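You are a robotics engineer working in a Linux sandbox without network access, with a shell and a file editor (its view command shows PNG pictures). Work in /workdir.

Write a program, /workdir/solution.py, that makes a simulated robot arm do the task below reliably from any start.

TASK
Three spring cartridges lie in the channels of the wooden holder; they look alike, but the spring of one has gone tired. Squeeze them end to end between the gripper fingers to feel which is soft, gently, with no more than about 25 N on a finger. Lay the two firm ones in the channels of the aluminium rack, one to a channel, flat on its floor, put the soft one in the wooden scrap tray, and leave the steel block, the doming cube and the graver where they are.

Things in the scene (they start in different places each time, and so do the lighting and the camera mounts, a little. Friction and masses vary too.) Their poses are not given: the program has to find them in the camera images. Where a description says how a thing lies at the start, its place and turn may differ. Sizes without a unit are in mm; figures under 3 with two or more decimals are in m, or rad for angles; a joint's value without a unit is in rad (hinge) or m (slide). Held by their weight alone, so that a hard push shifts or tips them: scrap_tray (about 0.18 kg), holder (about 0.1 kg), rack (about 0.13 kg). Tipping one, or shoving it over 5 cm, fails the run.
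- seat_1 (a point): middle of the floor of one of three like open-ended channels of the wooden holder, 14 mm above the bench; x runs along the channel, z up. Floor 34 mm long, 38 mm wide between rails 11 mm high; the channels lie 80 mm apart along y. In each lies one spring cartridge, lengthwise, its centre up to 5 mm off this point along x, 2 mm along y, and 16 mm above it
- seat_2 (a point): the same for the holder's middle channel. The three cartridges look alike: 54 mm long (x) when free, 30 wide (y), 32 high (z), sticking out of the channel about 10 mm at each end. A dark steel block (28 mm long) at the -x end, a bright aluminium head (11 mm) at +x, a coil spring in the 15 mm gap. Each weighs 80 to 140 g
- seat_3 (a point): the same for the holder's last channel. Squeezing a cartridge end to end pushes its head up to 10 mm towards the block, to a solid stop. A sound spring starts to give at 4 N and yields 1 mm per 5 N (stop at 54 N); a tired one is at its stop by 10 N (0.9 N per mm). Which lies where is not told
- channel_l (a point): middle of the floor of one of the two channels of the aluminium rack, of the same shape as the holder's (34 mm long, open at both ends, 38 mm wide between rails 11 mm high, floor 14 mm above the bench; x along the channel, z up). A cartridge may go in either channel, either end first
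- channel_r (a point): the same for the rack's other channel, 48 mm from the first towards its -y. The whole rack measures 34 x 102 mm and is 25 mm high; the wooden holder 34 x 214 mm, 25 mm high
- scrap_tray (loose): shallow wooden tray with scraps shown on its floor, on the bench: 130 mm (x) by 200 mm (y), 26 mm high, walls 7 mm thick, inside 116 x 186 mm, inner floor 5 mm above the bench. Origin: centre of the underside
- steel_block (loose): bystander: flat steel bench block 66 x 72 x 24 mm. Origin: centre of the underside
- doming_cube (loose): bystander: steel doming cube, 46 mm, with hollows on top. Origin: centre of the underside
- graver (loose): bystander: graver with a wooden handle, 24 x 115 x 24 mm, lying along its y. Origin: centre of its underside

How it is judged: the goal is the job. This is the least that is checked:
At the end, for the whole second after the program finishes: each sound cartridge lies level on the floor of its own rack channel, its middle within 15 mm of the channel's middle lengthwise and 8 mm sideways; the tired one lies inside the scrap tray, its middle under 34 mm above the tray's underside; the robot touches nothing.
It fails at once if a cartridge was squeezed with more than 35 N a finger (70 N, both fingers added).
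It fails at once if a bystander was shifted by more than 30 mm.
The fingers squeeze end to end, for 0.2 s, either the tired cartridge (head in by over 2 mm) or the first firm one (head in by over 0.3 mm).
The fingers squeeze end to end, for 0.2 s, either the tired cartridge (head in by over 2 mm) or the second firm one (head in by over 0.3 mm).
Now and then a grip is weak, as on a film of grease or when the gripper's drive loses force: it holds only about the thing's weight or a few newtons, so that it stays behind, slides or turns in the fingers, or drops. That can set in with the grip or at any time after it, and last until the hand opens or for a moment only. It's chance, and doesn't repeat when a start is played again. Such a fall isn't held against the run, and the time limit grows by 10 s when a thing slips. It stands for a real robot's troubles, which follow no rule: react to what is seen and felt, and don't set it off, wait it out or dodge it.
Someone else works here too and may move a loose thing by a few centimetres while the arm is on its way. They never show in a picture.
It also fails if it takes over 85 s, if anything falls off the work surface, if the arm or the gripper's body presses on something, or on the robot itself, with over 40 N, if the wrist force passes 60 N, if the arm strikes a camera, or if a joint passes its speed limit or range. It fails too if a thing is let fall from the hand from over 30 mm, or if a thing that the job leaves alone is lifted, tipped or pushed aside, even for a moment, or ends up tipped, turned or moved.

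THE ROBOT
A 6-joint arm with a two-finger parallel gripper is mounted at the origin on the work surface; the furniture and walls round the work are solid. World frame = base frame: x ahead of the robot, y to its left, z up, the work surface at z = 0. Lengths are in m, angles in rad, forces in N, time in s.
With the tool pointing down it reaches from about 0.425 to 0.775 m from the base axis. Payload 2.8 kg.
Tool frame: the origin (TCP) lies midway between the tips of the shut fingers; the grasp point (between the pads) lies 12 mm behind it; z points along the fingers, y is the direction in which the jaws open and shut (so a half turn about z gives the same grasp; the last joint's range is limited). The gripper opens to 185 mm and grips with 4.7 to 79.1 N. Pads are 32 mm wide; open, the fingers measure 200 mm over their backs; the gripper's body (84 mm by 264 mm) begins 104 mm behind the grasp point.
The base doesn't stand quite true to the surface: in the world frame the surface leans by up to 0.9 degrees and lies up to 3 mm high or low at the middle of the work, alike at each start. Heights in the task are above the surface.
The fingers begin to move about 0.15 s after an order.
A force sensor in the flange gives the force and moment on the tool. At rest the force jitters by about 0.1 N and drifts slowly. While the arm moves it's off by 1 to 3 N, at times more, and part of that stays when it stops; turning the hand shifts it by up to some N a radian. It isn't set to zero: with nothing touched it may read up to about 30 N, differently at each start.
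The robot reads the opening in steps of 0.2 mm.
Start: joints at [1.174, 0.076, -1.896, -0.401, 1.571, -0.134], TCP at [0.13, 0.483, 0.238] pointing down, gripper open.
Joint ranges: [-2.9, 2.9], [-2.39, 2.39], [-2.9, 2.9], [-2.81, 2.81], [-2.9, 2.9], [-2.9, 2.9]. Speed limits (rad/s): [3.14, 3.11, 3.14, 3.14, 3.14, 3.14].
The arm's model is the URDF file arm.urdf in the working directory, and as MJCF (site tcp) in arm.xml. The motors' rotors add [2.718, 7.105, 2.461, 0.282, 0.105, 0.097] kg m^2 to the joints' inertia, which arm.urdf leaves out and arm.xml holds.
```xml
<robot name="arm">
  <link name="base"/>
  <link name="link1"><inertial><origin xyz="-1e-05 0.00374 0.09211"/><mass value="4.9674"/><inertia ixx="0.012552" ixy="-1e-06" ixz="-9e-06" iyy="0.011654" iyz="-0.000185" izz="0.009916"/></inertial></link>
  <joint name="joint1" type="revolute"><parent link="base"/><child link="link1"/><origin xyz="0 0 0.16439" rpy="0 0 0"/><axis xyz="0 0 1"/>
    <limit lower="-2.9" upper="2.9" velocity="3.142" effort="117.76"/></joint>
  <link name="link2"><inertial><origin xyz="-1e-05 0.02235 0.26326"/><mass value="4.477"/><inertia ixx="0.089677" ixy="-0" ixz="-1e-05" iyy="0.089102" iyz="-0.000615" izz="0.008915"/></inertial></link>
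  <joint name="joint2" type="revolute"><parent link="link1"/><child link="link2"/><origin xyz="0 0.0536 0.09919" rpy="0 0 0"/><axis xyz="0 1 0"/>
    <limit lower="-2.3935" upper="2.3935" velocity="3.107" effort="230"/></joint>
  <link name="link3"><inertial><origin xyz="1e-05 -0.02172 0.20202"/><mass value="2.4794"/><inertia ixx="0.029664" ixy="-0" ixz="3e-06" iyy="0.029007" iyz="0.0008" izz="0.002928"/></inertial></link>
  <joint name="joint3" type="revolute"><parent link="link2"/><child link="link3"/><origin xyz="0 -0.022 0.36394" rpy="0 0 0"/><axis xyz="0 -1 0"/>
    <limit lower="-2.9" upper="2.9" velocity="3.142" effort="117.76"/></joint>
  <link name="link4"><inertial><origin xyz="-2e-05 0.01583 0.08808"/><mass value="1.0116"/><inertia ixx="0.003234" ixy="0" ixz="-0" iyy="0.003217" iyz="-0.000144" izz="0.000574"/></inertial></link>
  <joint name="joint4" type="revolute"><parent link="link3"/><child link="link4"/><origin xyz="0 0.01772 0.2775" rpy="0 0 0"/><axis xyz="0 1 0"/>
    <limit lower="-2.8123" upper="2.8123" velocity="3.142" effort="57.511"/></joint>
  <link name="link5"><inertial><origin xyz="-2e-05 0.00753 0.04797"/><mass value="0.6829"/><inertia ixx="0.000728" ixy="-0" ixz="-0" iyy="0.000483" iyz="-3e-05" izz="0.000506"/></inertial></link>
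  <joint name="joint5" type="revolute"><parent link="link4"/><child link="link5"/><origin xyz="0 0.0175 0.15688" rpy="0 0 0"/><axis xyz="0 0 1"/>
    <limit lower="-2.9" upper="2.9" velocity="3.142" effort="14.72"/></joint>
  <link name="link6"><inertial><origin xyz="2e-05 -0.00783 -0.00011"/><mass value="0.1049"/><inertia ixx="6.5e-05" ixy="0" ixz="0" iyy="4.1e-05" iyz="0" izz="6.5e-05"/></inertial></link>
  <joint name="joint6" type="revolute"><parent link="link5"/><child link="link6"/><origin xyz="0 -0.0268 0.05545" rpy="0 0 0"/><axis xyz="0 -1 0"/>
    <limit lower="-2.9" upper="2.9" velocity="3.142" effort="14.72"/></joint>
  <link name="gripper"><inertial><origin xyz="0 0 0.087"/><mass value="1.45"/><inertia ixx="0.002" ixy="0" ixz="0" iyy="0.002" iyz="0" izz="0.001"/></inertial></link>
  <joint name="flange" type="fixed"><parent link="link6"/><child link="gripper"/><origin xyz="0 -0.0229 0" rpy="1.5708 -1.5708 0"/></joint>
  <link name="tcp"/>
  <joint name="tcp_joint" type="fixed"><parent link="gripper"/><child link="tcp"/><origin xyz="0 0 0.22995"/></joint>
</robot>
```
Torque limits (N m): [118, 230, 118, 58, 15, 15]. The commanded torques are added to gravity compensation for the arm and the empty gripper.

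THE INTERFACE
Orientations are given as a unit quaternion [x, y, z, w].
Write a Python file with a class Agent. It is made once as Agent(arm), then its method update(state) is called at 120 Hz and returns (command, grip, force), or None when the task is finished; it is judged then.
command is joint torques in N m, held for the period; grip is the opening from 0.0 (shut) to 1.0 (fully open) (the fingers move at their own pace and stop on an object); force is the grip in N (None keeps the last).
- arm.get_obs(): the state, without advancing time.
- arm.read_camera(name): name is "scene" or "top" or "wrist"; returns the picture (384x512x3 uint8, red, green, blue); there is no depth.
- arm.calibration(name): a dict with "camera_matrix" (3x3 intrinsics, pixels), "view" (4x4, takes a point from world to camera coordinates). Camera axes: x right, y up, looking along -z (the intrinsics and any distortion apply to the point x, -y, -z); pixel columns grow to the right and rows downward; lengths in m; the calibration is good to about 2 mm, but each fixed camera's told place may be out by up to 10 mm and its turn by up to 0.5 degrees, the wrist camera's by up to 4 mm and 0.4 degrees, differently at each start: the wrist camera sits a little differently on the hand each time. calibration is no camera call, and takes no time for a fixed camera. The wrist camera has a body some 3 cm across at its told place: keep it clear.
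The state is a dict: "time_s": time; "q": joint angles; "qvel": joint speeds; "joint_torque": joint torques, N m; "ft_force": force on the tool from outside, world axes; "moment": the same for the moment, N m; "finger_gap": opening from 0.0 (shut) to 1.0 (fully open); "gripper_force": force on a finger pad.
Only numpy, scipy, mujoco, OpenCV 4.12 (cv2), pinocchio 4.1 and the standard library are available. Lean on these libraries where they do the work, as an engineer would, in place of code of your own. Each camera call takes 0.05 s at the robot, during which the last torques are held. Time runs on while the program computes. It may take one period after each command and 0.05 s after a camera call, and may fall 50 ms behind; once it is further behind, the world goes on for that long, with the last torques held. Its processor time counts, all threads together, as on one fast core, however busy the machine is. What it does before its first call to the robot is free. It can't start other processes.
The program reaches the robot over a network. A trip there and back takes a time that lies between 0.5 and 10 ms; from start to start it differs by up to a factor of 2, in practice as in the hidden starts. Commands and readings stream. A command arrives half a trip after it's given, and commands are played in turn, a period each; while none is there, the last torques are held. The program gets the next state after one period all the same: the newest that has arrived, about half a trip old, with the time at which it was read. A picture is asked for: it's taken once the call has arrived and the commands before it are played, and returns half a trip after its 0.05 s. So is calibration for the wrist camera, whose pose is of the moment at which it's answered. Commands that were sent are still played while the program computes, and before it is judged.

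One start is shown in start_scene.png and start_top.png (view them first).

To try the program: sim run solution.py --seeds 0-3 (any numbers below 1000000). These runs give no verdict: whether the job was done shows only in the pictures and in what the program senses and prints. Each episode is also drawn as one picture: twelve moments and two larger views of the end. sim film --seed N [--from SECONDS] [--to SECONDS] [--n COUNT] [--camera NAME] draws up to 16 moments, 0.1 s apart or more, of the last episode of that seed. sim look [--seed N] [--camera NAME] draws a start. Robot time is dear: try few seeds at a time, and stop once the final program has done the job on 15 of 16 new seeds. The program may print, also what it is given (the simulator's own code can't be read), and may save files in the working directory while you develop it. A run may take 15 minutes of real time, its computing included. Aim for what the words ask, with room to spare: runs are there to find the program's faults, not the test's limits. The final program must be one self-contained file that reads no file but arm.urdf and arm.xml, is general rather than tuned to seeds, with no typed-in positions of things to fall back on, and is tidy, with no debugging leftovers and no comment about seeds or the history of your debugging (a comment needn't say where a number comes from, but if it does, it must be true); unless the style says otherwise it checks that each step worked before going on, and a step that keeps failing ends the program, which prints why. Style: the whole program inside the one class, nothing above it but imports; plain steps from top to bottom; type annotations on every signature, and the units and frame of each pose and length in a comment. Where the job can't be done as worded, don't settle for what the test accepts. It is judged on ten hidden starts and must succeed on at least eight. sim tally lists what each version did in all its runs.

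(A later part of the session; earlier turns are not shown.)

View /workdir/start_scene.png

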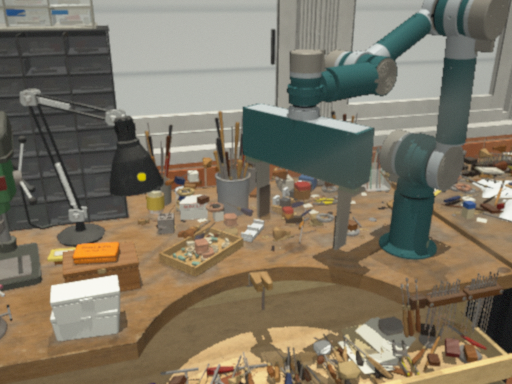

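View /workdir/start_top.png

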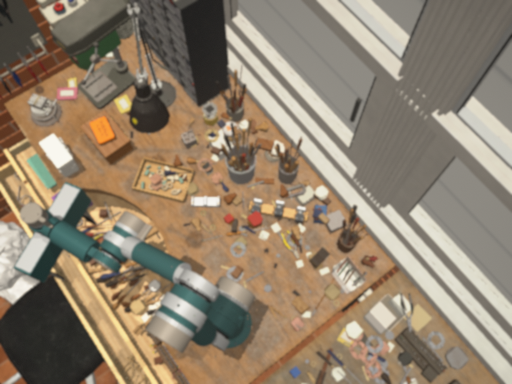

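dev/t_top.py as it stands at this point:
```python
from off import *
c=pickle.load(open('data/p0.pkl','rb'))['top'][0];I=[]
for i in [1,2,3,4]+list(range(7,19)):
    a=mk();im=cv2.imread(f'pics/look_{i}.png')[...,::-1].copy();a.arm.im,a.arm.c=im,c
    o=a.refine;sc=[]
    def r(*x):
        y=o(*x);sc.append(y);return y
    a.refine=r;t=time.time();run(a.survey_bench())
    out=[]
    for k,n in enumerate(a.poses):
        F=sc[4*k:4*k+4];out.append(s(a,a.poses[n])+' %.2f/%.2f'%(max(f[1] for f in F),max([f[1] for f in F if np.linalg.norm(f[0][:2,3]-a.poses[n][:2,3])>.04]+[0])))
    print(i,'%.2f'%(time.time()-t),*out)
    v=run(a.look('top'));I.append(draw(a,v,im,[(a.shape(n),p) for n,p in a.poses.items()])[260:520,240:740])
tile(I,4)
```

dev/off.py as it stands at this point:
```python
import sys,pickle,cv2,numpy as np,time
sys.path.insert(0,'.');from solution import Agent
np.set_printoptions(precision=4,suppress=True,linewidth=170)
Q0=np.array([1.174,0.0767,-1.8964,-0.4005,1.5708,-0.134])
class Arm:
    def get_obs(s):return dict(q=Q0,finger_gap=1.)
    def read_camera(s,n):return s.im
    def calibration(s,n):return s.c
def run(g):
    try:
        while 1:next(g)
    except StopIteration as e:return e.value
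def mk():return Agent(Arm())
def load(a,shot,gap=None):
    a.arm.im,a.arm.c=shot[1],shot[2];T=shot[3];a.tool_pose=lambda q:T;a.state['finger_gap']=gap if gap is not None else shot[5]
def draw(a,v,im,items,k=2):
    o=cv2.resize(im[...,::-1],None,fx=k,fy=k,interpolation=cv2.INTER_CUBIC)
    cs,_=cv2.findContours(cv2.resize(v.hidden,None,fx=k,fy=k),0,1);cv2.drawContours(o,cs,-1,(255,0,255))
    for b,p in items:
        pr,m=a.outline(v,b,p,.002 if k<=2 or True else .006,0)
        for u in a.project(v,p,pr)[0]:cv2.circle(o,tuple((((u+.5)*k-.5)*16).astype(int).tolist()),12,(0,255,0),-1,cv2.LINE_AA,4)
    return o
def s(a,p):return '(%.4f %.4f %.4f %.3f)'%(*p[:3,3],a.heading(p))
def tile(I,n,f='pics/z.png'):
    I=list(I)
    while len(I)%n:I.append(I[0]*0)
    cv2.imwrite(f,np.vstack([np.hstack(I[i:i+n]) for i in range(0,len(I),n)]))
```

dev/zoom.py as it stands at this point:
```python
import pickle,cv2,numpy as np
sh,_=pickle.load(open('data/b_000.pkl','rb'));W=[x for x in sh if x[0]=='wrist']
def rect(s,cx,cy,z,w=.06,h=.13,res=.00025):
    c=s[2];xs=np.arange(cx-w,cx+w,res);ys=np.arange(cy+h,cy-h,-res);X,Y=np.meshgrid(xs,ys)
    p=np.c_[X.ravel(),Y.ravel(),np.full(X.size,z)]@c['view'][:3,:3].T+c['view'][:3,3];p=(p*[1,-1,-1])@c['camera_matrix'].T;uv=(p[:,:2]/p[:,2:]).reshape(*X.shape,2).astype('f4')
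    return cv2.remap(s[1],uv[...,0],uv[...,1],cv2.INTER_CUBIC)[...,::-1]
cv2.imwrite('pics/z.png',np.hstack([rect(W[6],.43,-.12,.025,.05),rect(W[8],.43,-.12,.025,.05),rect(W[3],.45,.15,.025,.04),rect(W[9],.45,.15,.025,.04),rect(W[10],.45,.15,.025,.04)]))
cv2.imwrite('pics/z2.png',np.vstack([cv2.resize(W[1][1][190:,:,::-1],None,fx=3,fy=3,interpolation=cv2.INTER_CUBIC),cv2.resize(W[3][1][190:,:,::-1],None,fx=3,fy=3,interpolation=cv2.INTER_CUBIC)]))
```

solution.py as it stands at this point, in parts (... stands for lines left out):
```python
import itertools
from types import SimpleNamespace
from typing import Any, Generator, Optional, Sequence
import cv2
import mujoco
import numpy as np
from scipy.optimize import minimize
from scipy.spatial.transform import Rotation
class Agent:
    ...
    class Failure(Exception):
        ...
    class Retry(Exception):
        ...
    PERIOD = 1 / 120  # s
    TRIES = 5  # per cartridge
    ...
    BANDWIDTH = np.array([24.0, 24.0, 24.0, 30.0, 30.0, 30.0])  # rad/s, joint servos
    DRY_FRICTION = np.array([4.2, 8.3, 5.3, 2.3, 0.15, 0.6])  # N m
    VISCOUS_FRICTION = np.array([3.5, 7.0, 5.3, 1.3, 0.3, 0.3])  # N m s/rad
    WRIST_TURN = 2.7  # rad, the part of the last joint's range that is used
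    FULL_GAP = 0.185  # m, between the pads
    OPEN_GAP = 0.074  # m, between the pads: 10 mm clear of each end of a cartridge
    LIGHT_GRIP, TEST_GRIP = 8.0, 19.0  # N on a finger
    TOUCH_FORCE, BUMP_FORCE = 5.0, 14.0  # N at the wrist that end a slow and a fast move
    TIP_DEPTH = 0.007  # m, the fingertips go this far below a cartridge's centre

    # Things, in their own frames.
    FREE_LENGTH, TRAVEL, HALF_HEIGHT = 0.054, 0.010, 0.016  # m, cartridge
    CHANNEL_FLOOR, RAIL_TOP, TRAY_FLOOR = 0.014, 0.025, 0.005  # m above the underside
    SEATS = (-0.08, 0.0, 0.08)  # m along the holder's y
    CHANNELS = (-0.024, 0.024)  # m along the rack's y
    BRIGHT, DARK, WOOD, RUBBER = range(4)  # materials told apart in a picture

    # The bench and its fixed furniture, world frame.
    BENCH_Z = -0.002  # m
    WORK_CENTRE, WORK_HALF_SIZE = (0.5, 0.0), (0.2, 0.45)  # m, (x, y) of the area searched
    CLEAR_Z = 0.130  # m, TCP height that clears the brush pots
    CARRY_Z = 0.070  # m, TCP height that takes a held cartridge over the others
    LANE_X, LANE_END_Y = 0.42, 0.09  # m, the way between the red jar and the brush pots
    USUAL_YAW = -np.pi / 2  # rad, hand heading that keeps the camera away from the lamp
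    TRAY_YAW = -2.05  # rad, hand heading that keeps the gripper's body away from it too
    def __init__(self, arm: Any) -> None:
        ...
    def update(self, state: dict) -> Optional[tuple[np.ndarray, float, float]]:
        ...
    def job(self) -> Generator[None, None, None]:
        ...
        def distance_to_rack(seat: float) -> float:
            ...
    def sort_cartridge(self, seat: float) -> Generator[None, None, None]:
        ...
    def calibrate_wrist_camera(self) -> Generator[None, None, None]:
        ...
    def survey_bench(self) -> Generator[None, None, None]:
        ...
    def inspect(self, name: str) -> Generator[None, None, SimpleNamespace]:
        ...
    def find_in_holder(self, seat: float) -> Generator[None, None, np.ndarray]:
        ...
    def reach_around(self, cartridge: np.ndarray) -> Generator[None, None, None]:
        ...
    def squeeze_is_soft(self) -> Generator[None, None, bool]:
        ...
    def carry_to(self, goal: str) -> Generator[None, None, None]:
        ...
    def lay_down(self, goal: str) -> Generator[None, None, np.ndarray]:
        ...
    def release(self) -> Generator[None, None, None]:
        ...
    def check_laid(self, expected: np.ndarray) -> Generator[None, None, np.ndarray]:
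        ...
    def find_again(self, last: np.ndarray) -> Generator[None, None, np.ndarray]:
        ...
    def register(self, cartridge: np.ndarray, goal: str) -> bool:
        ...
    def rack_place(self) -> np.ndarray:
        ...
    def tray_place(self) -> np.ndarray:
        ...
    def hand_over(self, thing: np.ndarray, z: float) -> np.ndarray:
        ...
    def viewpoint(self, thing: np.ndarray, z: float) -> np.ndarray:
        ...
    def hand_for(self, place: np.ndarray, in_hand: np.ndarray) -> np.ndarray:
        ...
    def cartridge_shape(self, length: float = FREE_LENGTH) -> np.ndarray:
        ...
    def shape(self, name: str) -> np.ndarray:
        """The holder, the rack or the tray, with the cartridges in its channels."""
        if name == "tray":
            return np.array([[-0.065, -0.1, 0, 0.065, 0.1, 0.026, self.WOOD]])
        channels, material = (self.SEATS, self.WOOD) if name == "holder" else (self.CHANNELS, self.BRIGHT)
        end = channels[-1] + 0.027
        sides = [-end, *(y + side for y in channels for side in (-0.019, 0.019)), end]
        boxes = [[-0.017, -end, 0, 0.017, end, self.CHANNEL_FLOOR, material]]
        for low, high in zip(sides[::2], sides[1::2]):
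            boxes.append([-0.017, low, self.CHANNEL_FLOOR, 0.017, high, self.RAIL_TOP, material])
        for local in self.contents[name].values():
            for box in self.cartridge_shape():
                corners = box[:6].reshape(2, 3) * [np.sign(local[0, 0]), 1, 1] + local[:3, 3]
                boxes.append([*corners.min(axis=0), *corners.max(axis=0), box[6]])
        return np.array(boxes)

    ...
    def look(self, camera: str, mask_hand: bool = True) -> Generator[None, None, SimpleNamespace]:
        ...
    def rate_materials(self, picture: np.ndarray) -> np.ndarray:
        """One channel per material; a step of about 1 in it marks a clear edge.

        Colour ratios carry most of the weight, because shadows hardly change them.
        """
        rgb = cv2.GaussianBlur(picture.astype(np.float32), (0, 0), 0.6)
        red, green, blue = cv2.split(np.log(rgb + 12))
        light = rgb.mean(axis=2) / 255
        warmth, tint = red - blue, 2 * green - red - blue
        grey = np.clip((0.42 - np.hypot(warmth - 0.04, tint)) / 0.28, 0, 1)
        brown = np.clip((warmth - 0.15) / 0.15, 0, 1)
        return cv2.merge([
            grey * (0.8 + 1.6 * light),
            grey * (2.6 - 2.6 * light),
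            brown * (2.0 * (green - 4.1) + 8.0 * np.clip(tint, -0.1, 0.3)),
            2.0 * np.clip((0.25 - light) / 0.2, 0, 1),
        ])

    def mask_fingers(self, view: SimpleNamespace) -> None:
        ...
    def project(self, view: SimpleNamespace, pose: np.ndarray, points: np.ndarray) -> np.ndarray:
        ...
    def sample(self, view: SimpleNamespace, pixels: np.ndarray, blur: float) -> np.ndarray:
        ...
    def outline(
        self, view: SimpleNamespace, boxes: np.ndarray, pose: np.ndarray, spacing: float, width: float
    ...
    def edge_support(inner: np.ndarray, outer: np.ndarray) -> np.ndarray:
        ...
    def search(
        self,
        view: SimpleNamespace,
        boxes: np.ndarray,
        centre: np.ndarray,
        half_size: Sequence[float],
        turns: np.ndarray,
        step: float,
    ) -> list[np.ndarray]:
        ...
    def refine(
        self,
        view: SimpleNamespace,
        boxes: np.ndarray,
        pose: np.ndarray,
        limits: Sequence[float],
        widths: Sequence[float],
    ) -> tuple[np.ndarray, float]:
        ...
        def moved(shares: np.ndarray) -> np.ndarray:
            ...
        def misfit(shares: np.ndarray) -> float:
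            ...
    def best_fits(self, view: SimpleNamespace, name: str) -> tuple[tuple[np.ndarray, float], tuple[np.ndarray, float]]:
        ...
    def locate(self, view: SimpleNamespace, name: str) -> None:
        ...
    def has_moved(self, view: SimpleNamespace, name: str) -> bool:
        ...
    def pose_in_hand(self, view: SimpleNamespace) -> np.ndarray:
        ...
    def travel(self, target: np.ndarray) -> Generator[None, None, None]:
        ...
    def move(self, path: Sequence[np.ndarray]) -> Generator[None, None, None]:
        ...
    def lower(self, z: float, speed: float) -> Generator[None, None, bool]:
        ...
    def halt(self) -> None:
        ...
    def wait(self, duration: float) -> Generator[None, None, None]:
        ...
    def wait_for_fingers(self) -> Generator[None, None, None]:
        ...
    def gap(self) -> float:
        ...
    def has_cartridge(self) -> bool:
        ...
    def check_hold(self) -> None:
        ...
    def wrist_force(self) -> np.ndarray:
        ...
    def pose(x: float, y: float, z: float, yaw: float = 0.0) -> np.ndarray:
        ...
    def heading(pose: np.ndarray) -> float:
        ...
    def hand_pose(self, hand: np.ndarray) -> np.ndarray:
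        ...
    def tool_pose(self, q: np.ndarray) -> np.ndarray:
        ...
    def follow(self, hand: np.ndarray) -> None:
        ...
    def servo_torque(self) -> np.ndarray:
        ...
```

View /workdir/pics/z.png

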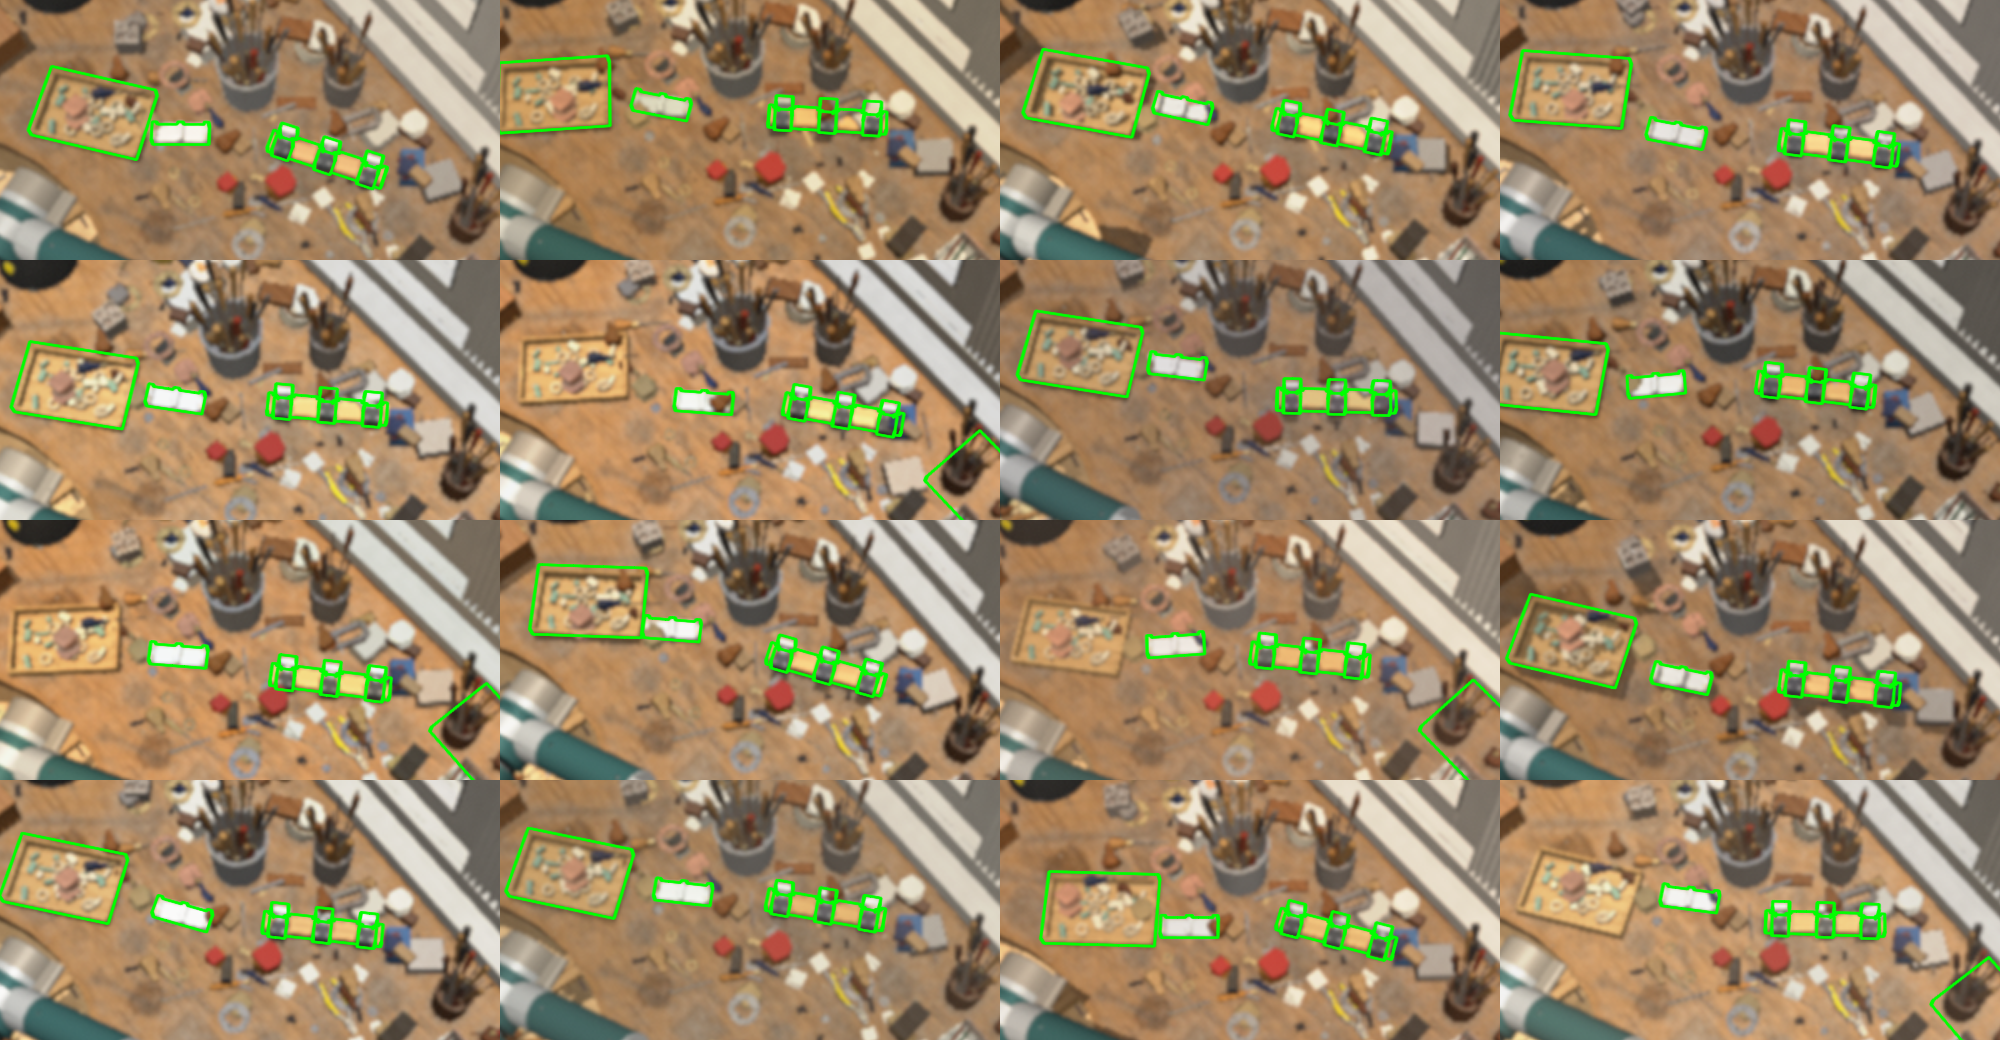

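```bash
cd /workdir; python - <<'E'
s=open('solution.py').read()
s=s.replace("BRIGHT, DARK, WOOD, RUBBER = range(4)","BRIGHT, DARK, PALE_WOOD, YELLOW_WOOD, RUBBER = range(5)")
s=s.replace("0.026, self.WOOD]","0.026, self.YELLOW_WOOD]").replace("(self.SEATS, self.WOOD)","(self.SEATS, self.PALE_WOOD)")
s=s.replace("""        return cv2.merge([""","""        yellowness = tint - np.median(tint[::4, ::4][brown[::4, ::4] > 0.5])  # beyond the bench's
        return cv2.merge([""")
s=s.replace("""-0.1, 0.3)),
""","""-0.1, 0.3)),
            brown * np.clip(14.0 * (yellowness - 0.02), 0, 2),
""")
open('solution.py','w').write(s)
s=open('dev/t_top.py').read()
s=s.replace("    print(i,","    out.append(str([(s(a,f[0])[1:14],round(f[1],2)) for f in sc[4:8] if np.linalg.norm(f[0][:2,3]-a.poses['rack'][:2,3])>.04]))\n    print(i,")
open('dev/t_top.py','w').write(s)
E
OMP_NUM_THREADS=1 python dev/t_top.py
cat > dev/t_w.py <<'E'
from off import *
I=[]
for f,gaps in(('a_000',[1]*8),('b_000',[1,1]+[.4]*10)):
    sh=pickle.load(open(f'data/{f}.pkl','rb'))[0];a=mk();W=[x for x in sh if x[0]=='wrist']
    for w,g in zip(W,gaps):
        load(a,w,g);a.camera_shift*=0;o=a.refine;sc=[]
        def r(*x):
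            y=o(*x);sc.append((x,y));return y
        a.refine=r
        try:run(a.calibrate_wrist_camera())
        except a.Failure:pass
        a.refine=o;print('cal',a.camera_shift*1e3,sc[0][1][1])
        if w is W[0]:I.append(draw(a,sc[0][0][0],w[1],[(sc[0][0][1],sc[0][1][0])]))
    load(a,W[0],1);run(a.calibrate_wrist_camera())
    load(a,sh[0],1);run(a.survey_bench());P=dict(a.poses)
    for k,(w,g) in enumerate(zip(W,gaps)):
        load(a,w,g);v=run(a.look('wrist'));it=[]
        for n in P:
            if np.linalg.norm(P[n][:2,3]-v.eye[:2,3])<.13:
                a.poses[n]=P[n];t=time.time();ne,be=a.best_fits(v,n);t=time.time()-t;it.append((a.shape(n),be[0]))
                z=a.refine(v,a.shape(n),be[0],[.003,.003,.01,0,0,.03],(2,1.2))
                print(f,k,n,s(a,ne[0]),'%.2f'%ne[1],s(a,be[0]),'%.2f'%be[1],'z',s(a,z[0]),'%.2f'%z[1],'t %.2f'%t)
        if (f,k) in[('a_000',1),('a_000',2),('b_000',8),('b_000',9)]:I.append(draw(a,v,w[1],it))
tile(I,2,'pics/z2.png')
E
OMP_NUM_THREADS=1 python dev/t_w.py
```

View /workdir/pics/z2.png

```text
1 0.76 (0.4316 -0.1203 -0.0020 -0.242) 0.62/0.44 (0.4561 0.1476 -0.0020 0.092) 0.72/0.51 (0.4773 0.3088 -0.0020 2.974) 0.56/0.00 [('0.5056 -0.239', 0.51), ('0.4367 -0.039', 0.48), ('0.4800 -0.211', 0.49)]
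2 0.86 (0.5084 -0.1152 -0.0020 0.031) 0.48/0.30 (0.5083 0.1903 -0.0020 3.029) 0.60/0.50 (0.5073 0.3875 -0.0020 0.166) 0.59/0.00 [('0.5324 -0.220', 0.5), ('0.4672 -0.293', 0.34)]
3 0.81 (0.4865 -0.1251 -0.0020 -0.123) 0.61/0.37 (0.5058 0.1503 -0.0020 3.009) 0.76/0.56 (0.5145 0.3275 -0.0020 3.046) 0.52/0.30 [('0.5239 -0.227', 0.56), ('0.5024 -0.202', 0.49)]
4 0.80 (0.4565 -0.1400 -0.0020 -0.045) 0.58/0.43 (0.4549 0.1549 -0.0020 3.038) 0.78/0.48 (0.5199 0.3573 -0.0020 0.020) 0.58/0.34 [('0.5096 -0.241', 0.48), ('0.3551 -0.076', 0.48)]
7 0.73 (0.4512 -0.1193 -0.0020 0.003) 0.60/0.37 (0.4441 0.1555 -0.0020 3.082) 0.84/0.54 (0.4506 0.3368 -0.0020 3.056) 0.61/0.34 [('0.4997 -0.219', 0.54), ('0.3302 -0.069', 0.5)]
8 0.83 (0.4441 -0.1486 -0.0020 -0.093) 0.61/0.42 (0.4440 0.1034 -0.0020 0.020) 0.61/0.57 (0.4884 0.3496 -0.0020 0.168) 0.57/0.36 [('0.5121 -0.221', 0.57), ('0.4903 -0.260', 0.53)]
9 0.78 (0.4690 -0.1344 -0.0020 0.071) 0.55/0.40 (0.5092 0.1603 -0.0020 -0.027) 0.73/0.47 (0.5133 0.3385 -0.0020 -0.078) 0.55/0.32 [('0.3650 -0.059', 0.47)]
10 0.72 (0.4874 -0.0955 -0.0020 -0.035) 0.55/0.36 (0.4687 0.1936 -0.0020 0.199) 0.69/0.54 (0.4680 0.3937 -0.0020 -0.014) 0.62/0.00 [('0.3596 -0.060', 0.5), ('0.5111 -0.178', 0.49), ('0.5383 -0.205', 0.54)]
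11 0.71 (0.4274 -0.1271 -0.0020 -0.035) 0.66/0.45 (0.4524 0.1511 -0.0020 0.012) 0.85/0.60 (0.4647 0.3622 -0.0020 0.136) 0.64/0.39 [('0.4070 -0.116', 0.6), ('0.5195 -0.215', 0.59)]
12 0.75 (0.4505 -0.1170 -0.0020 -0.197) 0.63/0.49 (0.5024 0.1699 -0.0020 0.011) 0.66/0.51 (0.5381 0.3268 -0.0020 0.052) 0.56/0.00 [('0.3500 -0.080', 0.49), ('0.5090 -0.237', 0.51)]
13 0.72 (0.4665 -0.0869 -0.0020 -0.023) 0.59/0.42 (0.4717 0.1586 -0.0020 0.174) 0.77/0.56 (0.4704 0.3491 -0.0020 -0.055) 0.47/0.00 [('0.5215 -0.200', 0.56), ('0.5060 -0.240', 0.48), ('0.6423 0.1708', 0.46)]
14 0.75 (0.4178 -0.1444 -0.0020 -0.024) 0.59/0.43 (0.4087 0.1395 -0.0020 3.023) 0.81/0.51 (0.4583 0.3449 -0.0020 2.983) 0.54/0.33 [('0.4974 -0.228', 0.51), ('0.4796 -0.246', 0.48)]
15 0.86 (0.4504 -0.1110 -0.0020 -0.024) 0.62/0.40 (0.4555 0.1443 -0.0020 2.945) 0.71/0.55 (0.5016 0.3672 -0.0020 3.021) 0.57/0.00 [('0.5027 -0.216', 0.55), ('0.4805 -0.191', 0.53)]
16 0.71 (0.4883 -0.1132 -0.0020 -0.090) 0.60/0.38 (0.4981 0.1483 -0.0020 -0.019) 0.75/0.51 (0.5130 0.3582 -0.0020 3.011) 0.56/0.00 [('0.5315 -0.233', 0.51), ('0.3685 -0.075', 0.47), ('0.5183 -0.284', 0.48)]
17 0.72 (0.4436 -0.1361 -0.0020 -0.174) 0.60/0.41 (0.4320 0.1284 -0.0020 0.096) 0.65/0.48 (0.4463 0.2901 -0.0020 0.060) 0.57/0.35 [('0.4912 -0.239', 0.48), ('0.5156 -0.225', 0.43)]
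18 0.85 (0.4613 -0.1146 -0.0020 0.065) 0.56/0.41 (0.4866 0.1344 -0.0020 3.098) 0.81/0.55 (0.4821 0.3365 -0.0020 2.983) 0.56/0.00 [('0.5107 -0.231', 0.55), ('0.6925 0.1139', 0.47)]
cal [2.5935 3.7604 2.7547] 0.38034719228744507
cal [2.1668 2.1831 5.143 ] 0.3303372263908386
cal [2.689  3.7905 2.7288] 0.4036194682121277
cal [2.8519 3.7864 2.5726] 0.38873809576034546
cal [2.6851 3.8107 2.8212] 0.40448087453842163
cal [2.6643 3.7832 2.7672] 0.37508976459503174
cal [2.3377 2.1031 5.1424] 0.31721335649490356
cal [2.5963 2.2755 5.3284] 0.3545346260070801
a_000 0 tray (0.4822 0.3746 -0.0020 0.133) 0.24 (0.4841 0.3611 -0.0020 0.134) 0.30 z (0.4848 0.3592 -0.0119 0.134) 0.41 t 0.07
a_000 1 rack (0.4815 0.1760 -0.0020 2.938) 0.15 (0.4789 0.1638 -0.0020 3.126) 0.56 z (0.4797 0.1632 -0.0084 3.122) 0.59 t 0.07
a_000 2 holder (0.4663 -0.1204 -0.0020 -0.029) 0.11 (0.4662 -0.1387 -0.0020 -0.026) 0.24 z (0.4662 -0.1386 -0.0016 -0.025) 0.24 t 0.21
a_000 3 holder (0.4660 -0.1238 -0.0020 -0.035) 0.10 (0.4654 -0.1393 -0.0020 -0.051) 0.23 z (0.4657 -0.1394 -0.0036 -0.047) 0.23 t 0.21
a_000 4 holder (0.4694 -0.1197 -0.0020 0.011) 0.11 (0.4688 -0.1379 -0.0020 -0.003) 0.25 z (0.4697 -0.1385 -0.0120 0.003) 0.27 t 0.21
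a_000 5 holder (0.4662 -0.1262 -0.0020 -0.046) 0.16 (0.4644 -0.1338 -0.0020 -0.045) 0.26 z (0.4642 -0.1333 -0.0100 -0.045) 0.32 t 0.21
a_000 6 rack (0.4825 0.1806 -0.0020 2.884) 0.24 (0.4800 0.1677 -0.0020 3.126) 0.62 z (0.4794 0.1682 -0.0083 3.122) 0.65 t 0.08
a_000 7 rack (0.4808 0.1753 -0.0020 2.910) 0.29 (0.4804 0.1705 -0.0020 3.121) 0.57 z (0.4798 0.1675 -0.0100 3.118) 0.60 t 0.08
a_000 7 tray (0.4825 0.3763 -0.0020 0.156) 0.28 (0.4852 0.3613 -0.0020 0.147) 0.36 z (0.4836 0.3641 -0.0092 0.137) 0.60 t 0.10
cal [ 2.7796 -0.3112  2.9786] 0.5541033148765564
cal [ 2.8735 -0.1207  3.2955] 0.5111603140830994
cal [ 2.7469 -0.332   4.5304] 0.6453076004981995
cal [ 2.8576 -0.2952  4.8247] 0.640961766242981
cal [ 2.638  -0.3138  4.9301] 0.5999517440795898
cal [ 2.5882 -0.3664  5.6139] 0.6034713983535767
cal [ 2.6014 -0.4437  5.02  ] 0.6046977639198303
cal [ 2.6029 -0.2741  5.2365] 0.6178421378135681
cal [ 2.5594 -0.2989  5.8184] 0.6034861207008362
cal [ 2.5213 -0.4218  5.9609] 0.6081094145774841
cal [ 2.5172 -0.2973  5.3138] 0.6275008916854858
cal [ 2.5227 -0.3061  5.9229] 0.6384669542312622
b_000 1 tray (0.4767 0.3054 -0.0020 3.001) 0.13 (0.4667 0.3068 -0.0020 3.003) 0.34 z (0.4668 0.3087 -0.0109 2.998) 0.52 t 0.08
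b_000 2 rack (0.4573 0.1492 -0.0020 0.080) 0.14 (0.4492 0.1477 -0.0020 0.069) 0.66 z (0.4491 0.1474 -0.0070 0.069) 0.70 t 0.08
b_000 2 tray (0.4760 0.3077 -0.0020 2.998) 0.10 (0.4652 0.3095 -0.0020 2.996) 0.17 z (0.4668 0.3091 -0.0108 2.997) 0.26 t 0.07
b_000 3 rack (0.4576 0.1494 -0.0020 0.076) 0.11 (0.4493 0.1488 -0.0020 0.071) 0.63 z (0.4494 0.1477 -0.0070 0.070) 0.72 t 0.08
b_000 3 tray (0.4764 0.3075 -0.0020 3.001) 0.08 (0.4686 0.3089 -0.0020 3.000) 0.13 z (0.4671 0.3095 -0.0100 2.998) 0.19 t 0.07
b_000 4 rack (0.4510 0.1477 -0.0020 0.128) 0.10 (0.4482 0.1476 -0.0020 0.069) 0.51 z (0.4484 0.1477 -0.0051 0.073) 0.51 t 0.08
b_000 5 holder (0.4264 -0.1206 -0.0020 -0.203) 0.36 (0.4241 -0.1201 -0.0020 -0.233) 0.36 z (0.4253 -0.1205 -0.0120 -0.216) 0.40 t 0.21
b_000 6 holder (0.4264 -0.1205 -0.0020 -0.207) 0.30 (0.4264 -0.1205 -0.0020 -0.207) 0.30 z (0.4264 -0.1204 -0.0120 -0.207) 0.36 t 0.23
b_000 7 holder (0.4271 -0.1177 -0.0020 -0.192) 0.23 (0.4245 -0.1168 -0.0020 -0.220) 0.26 z (0.4222 -0.1157 -0.0120 -0.220) 0.36 t 0.21
b_000 8 holder (0.4285 -0.1146 -0.0020 -0.285) 0.25 (0.4285 -0.1147 -0.0020 -0.285) 0.25 z (0.4279 -0.1142 -0.0120 -0.283) 0.28 t 0.21
b_000 9 rack (0.4506 0.1521 -0.0020 0.060) 0.61 (0.4501 0.1524 -0.0020 0.067) 0.62 z (0.4507 0.1532 -0.0119 0.068) 0.64 t 0.08
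b_000 10 rack (0.4507 0.1517 -0.0020 0.042) 0.31 (0.4482 0.1514 -0.0020 0.073) 0.57 z (0.4479 0.1513 -0.0038 0.073) 0.57 t 0.08
b_000 11 tray (0.4724 0.3095 -0.0020 3.007) 0.14 (0.4656 0.3104 -0.0020 3.004) 0.40 z (0.4645 0.3131 -0.0100 2.998) 0.57 t 0.08
```

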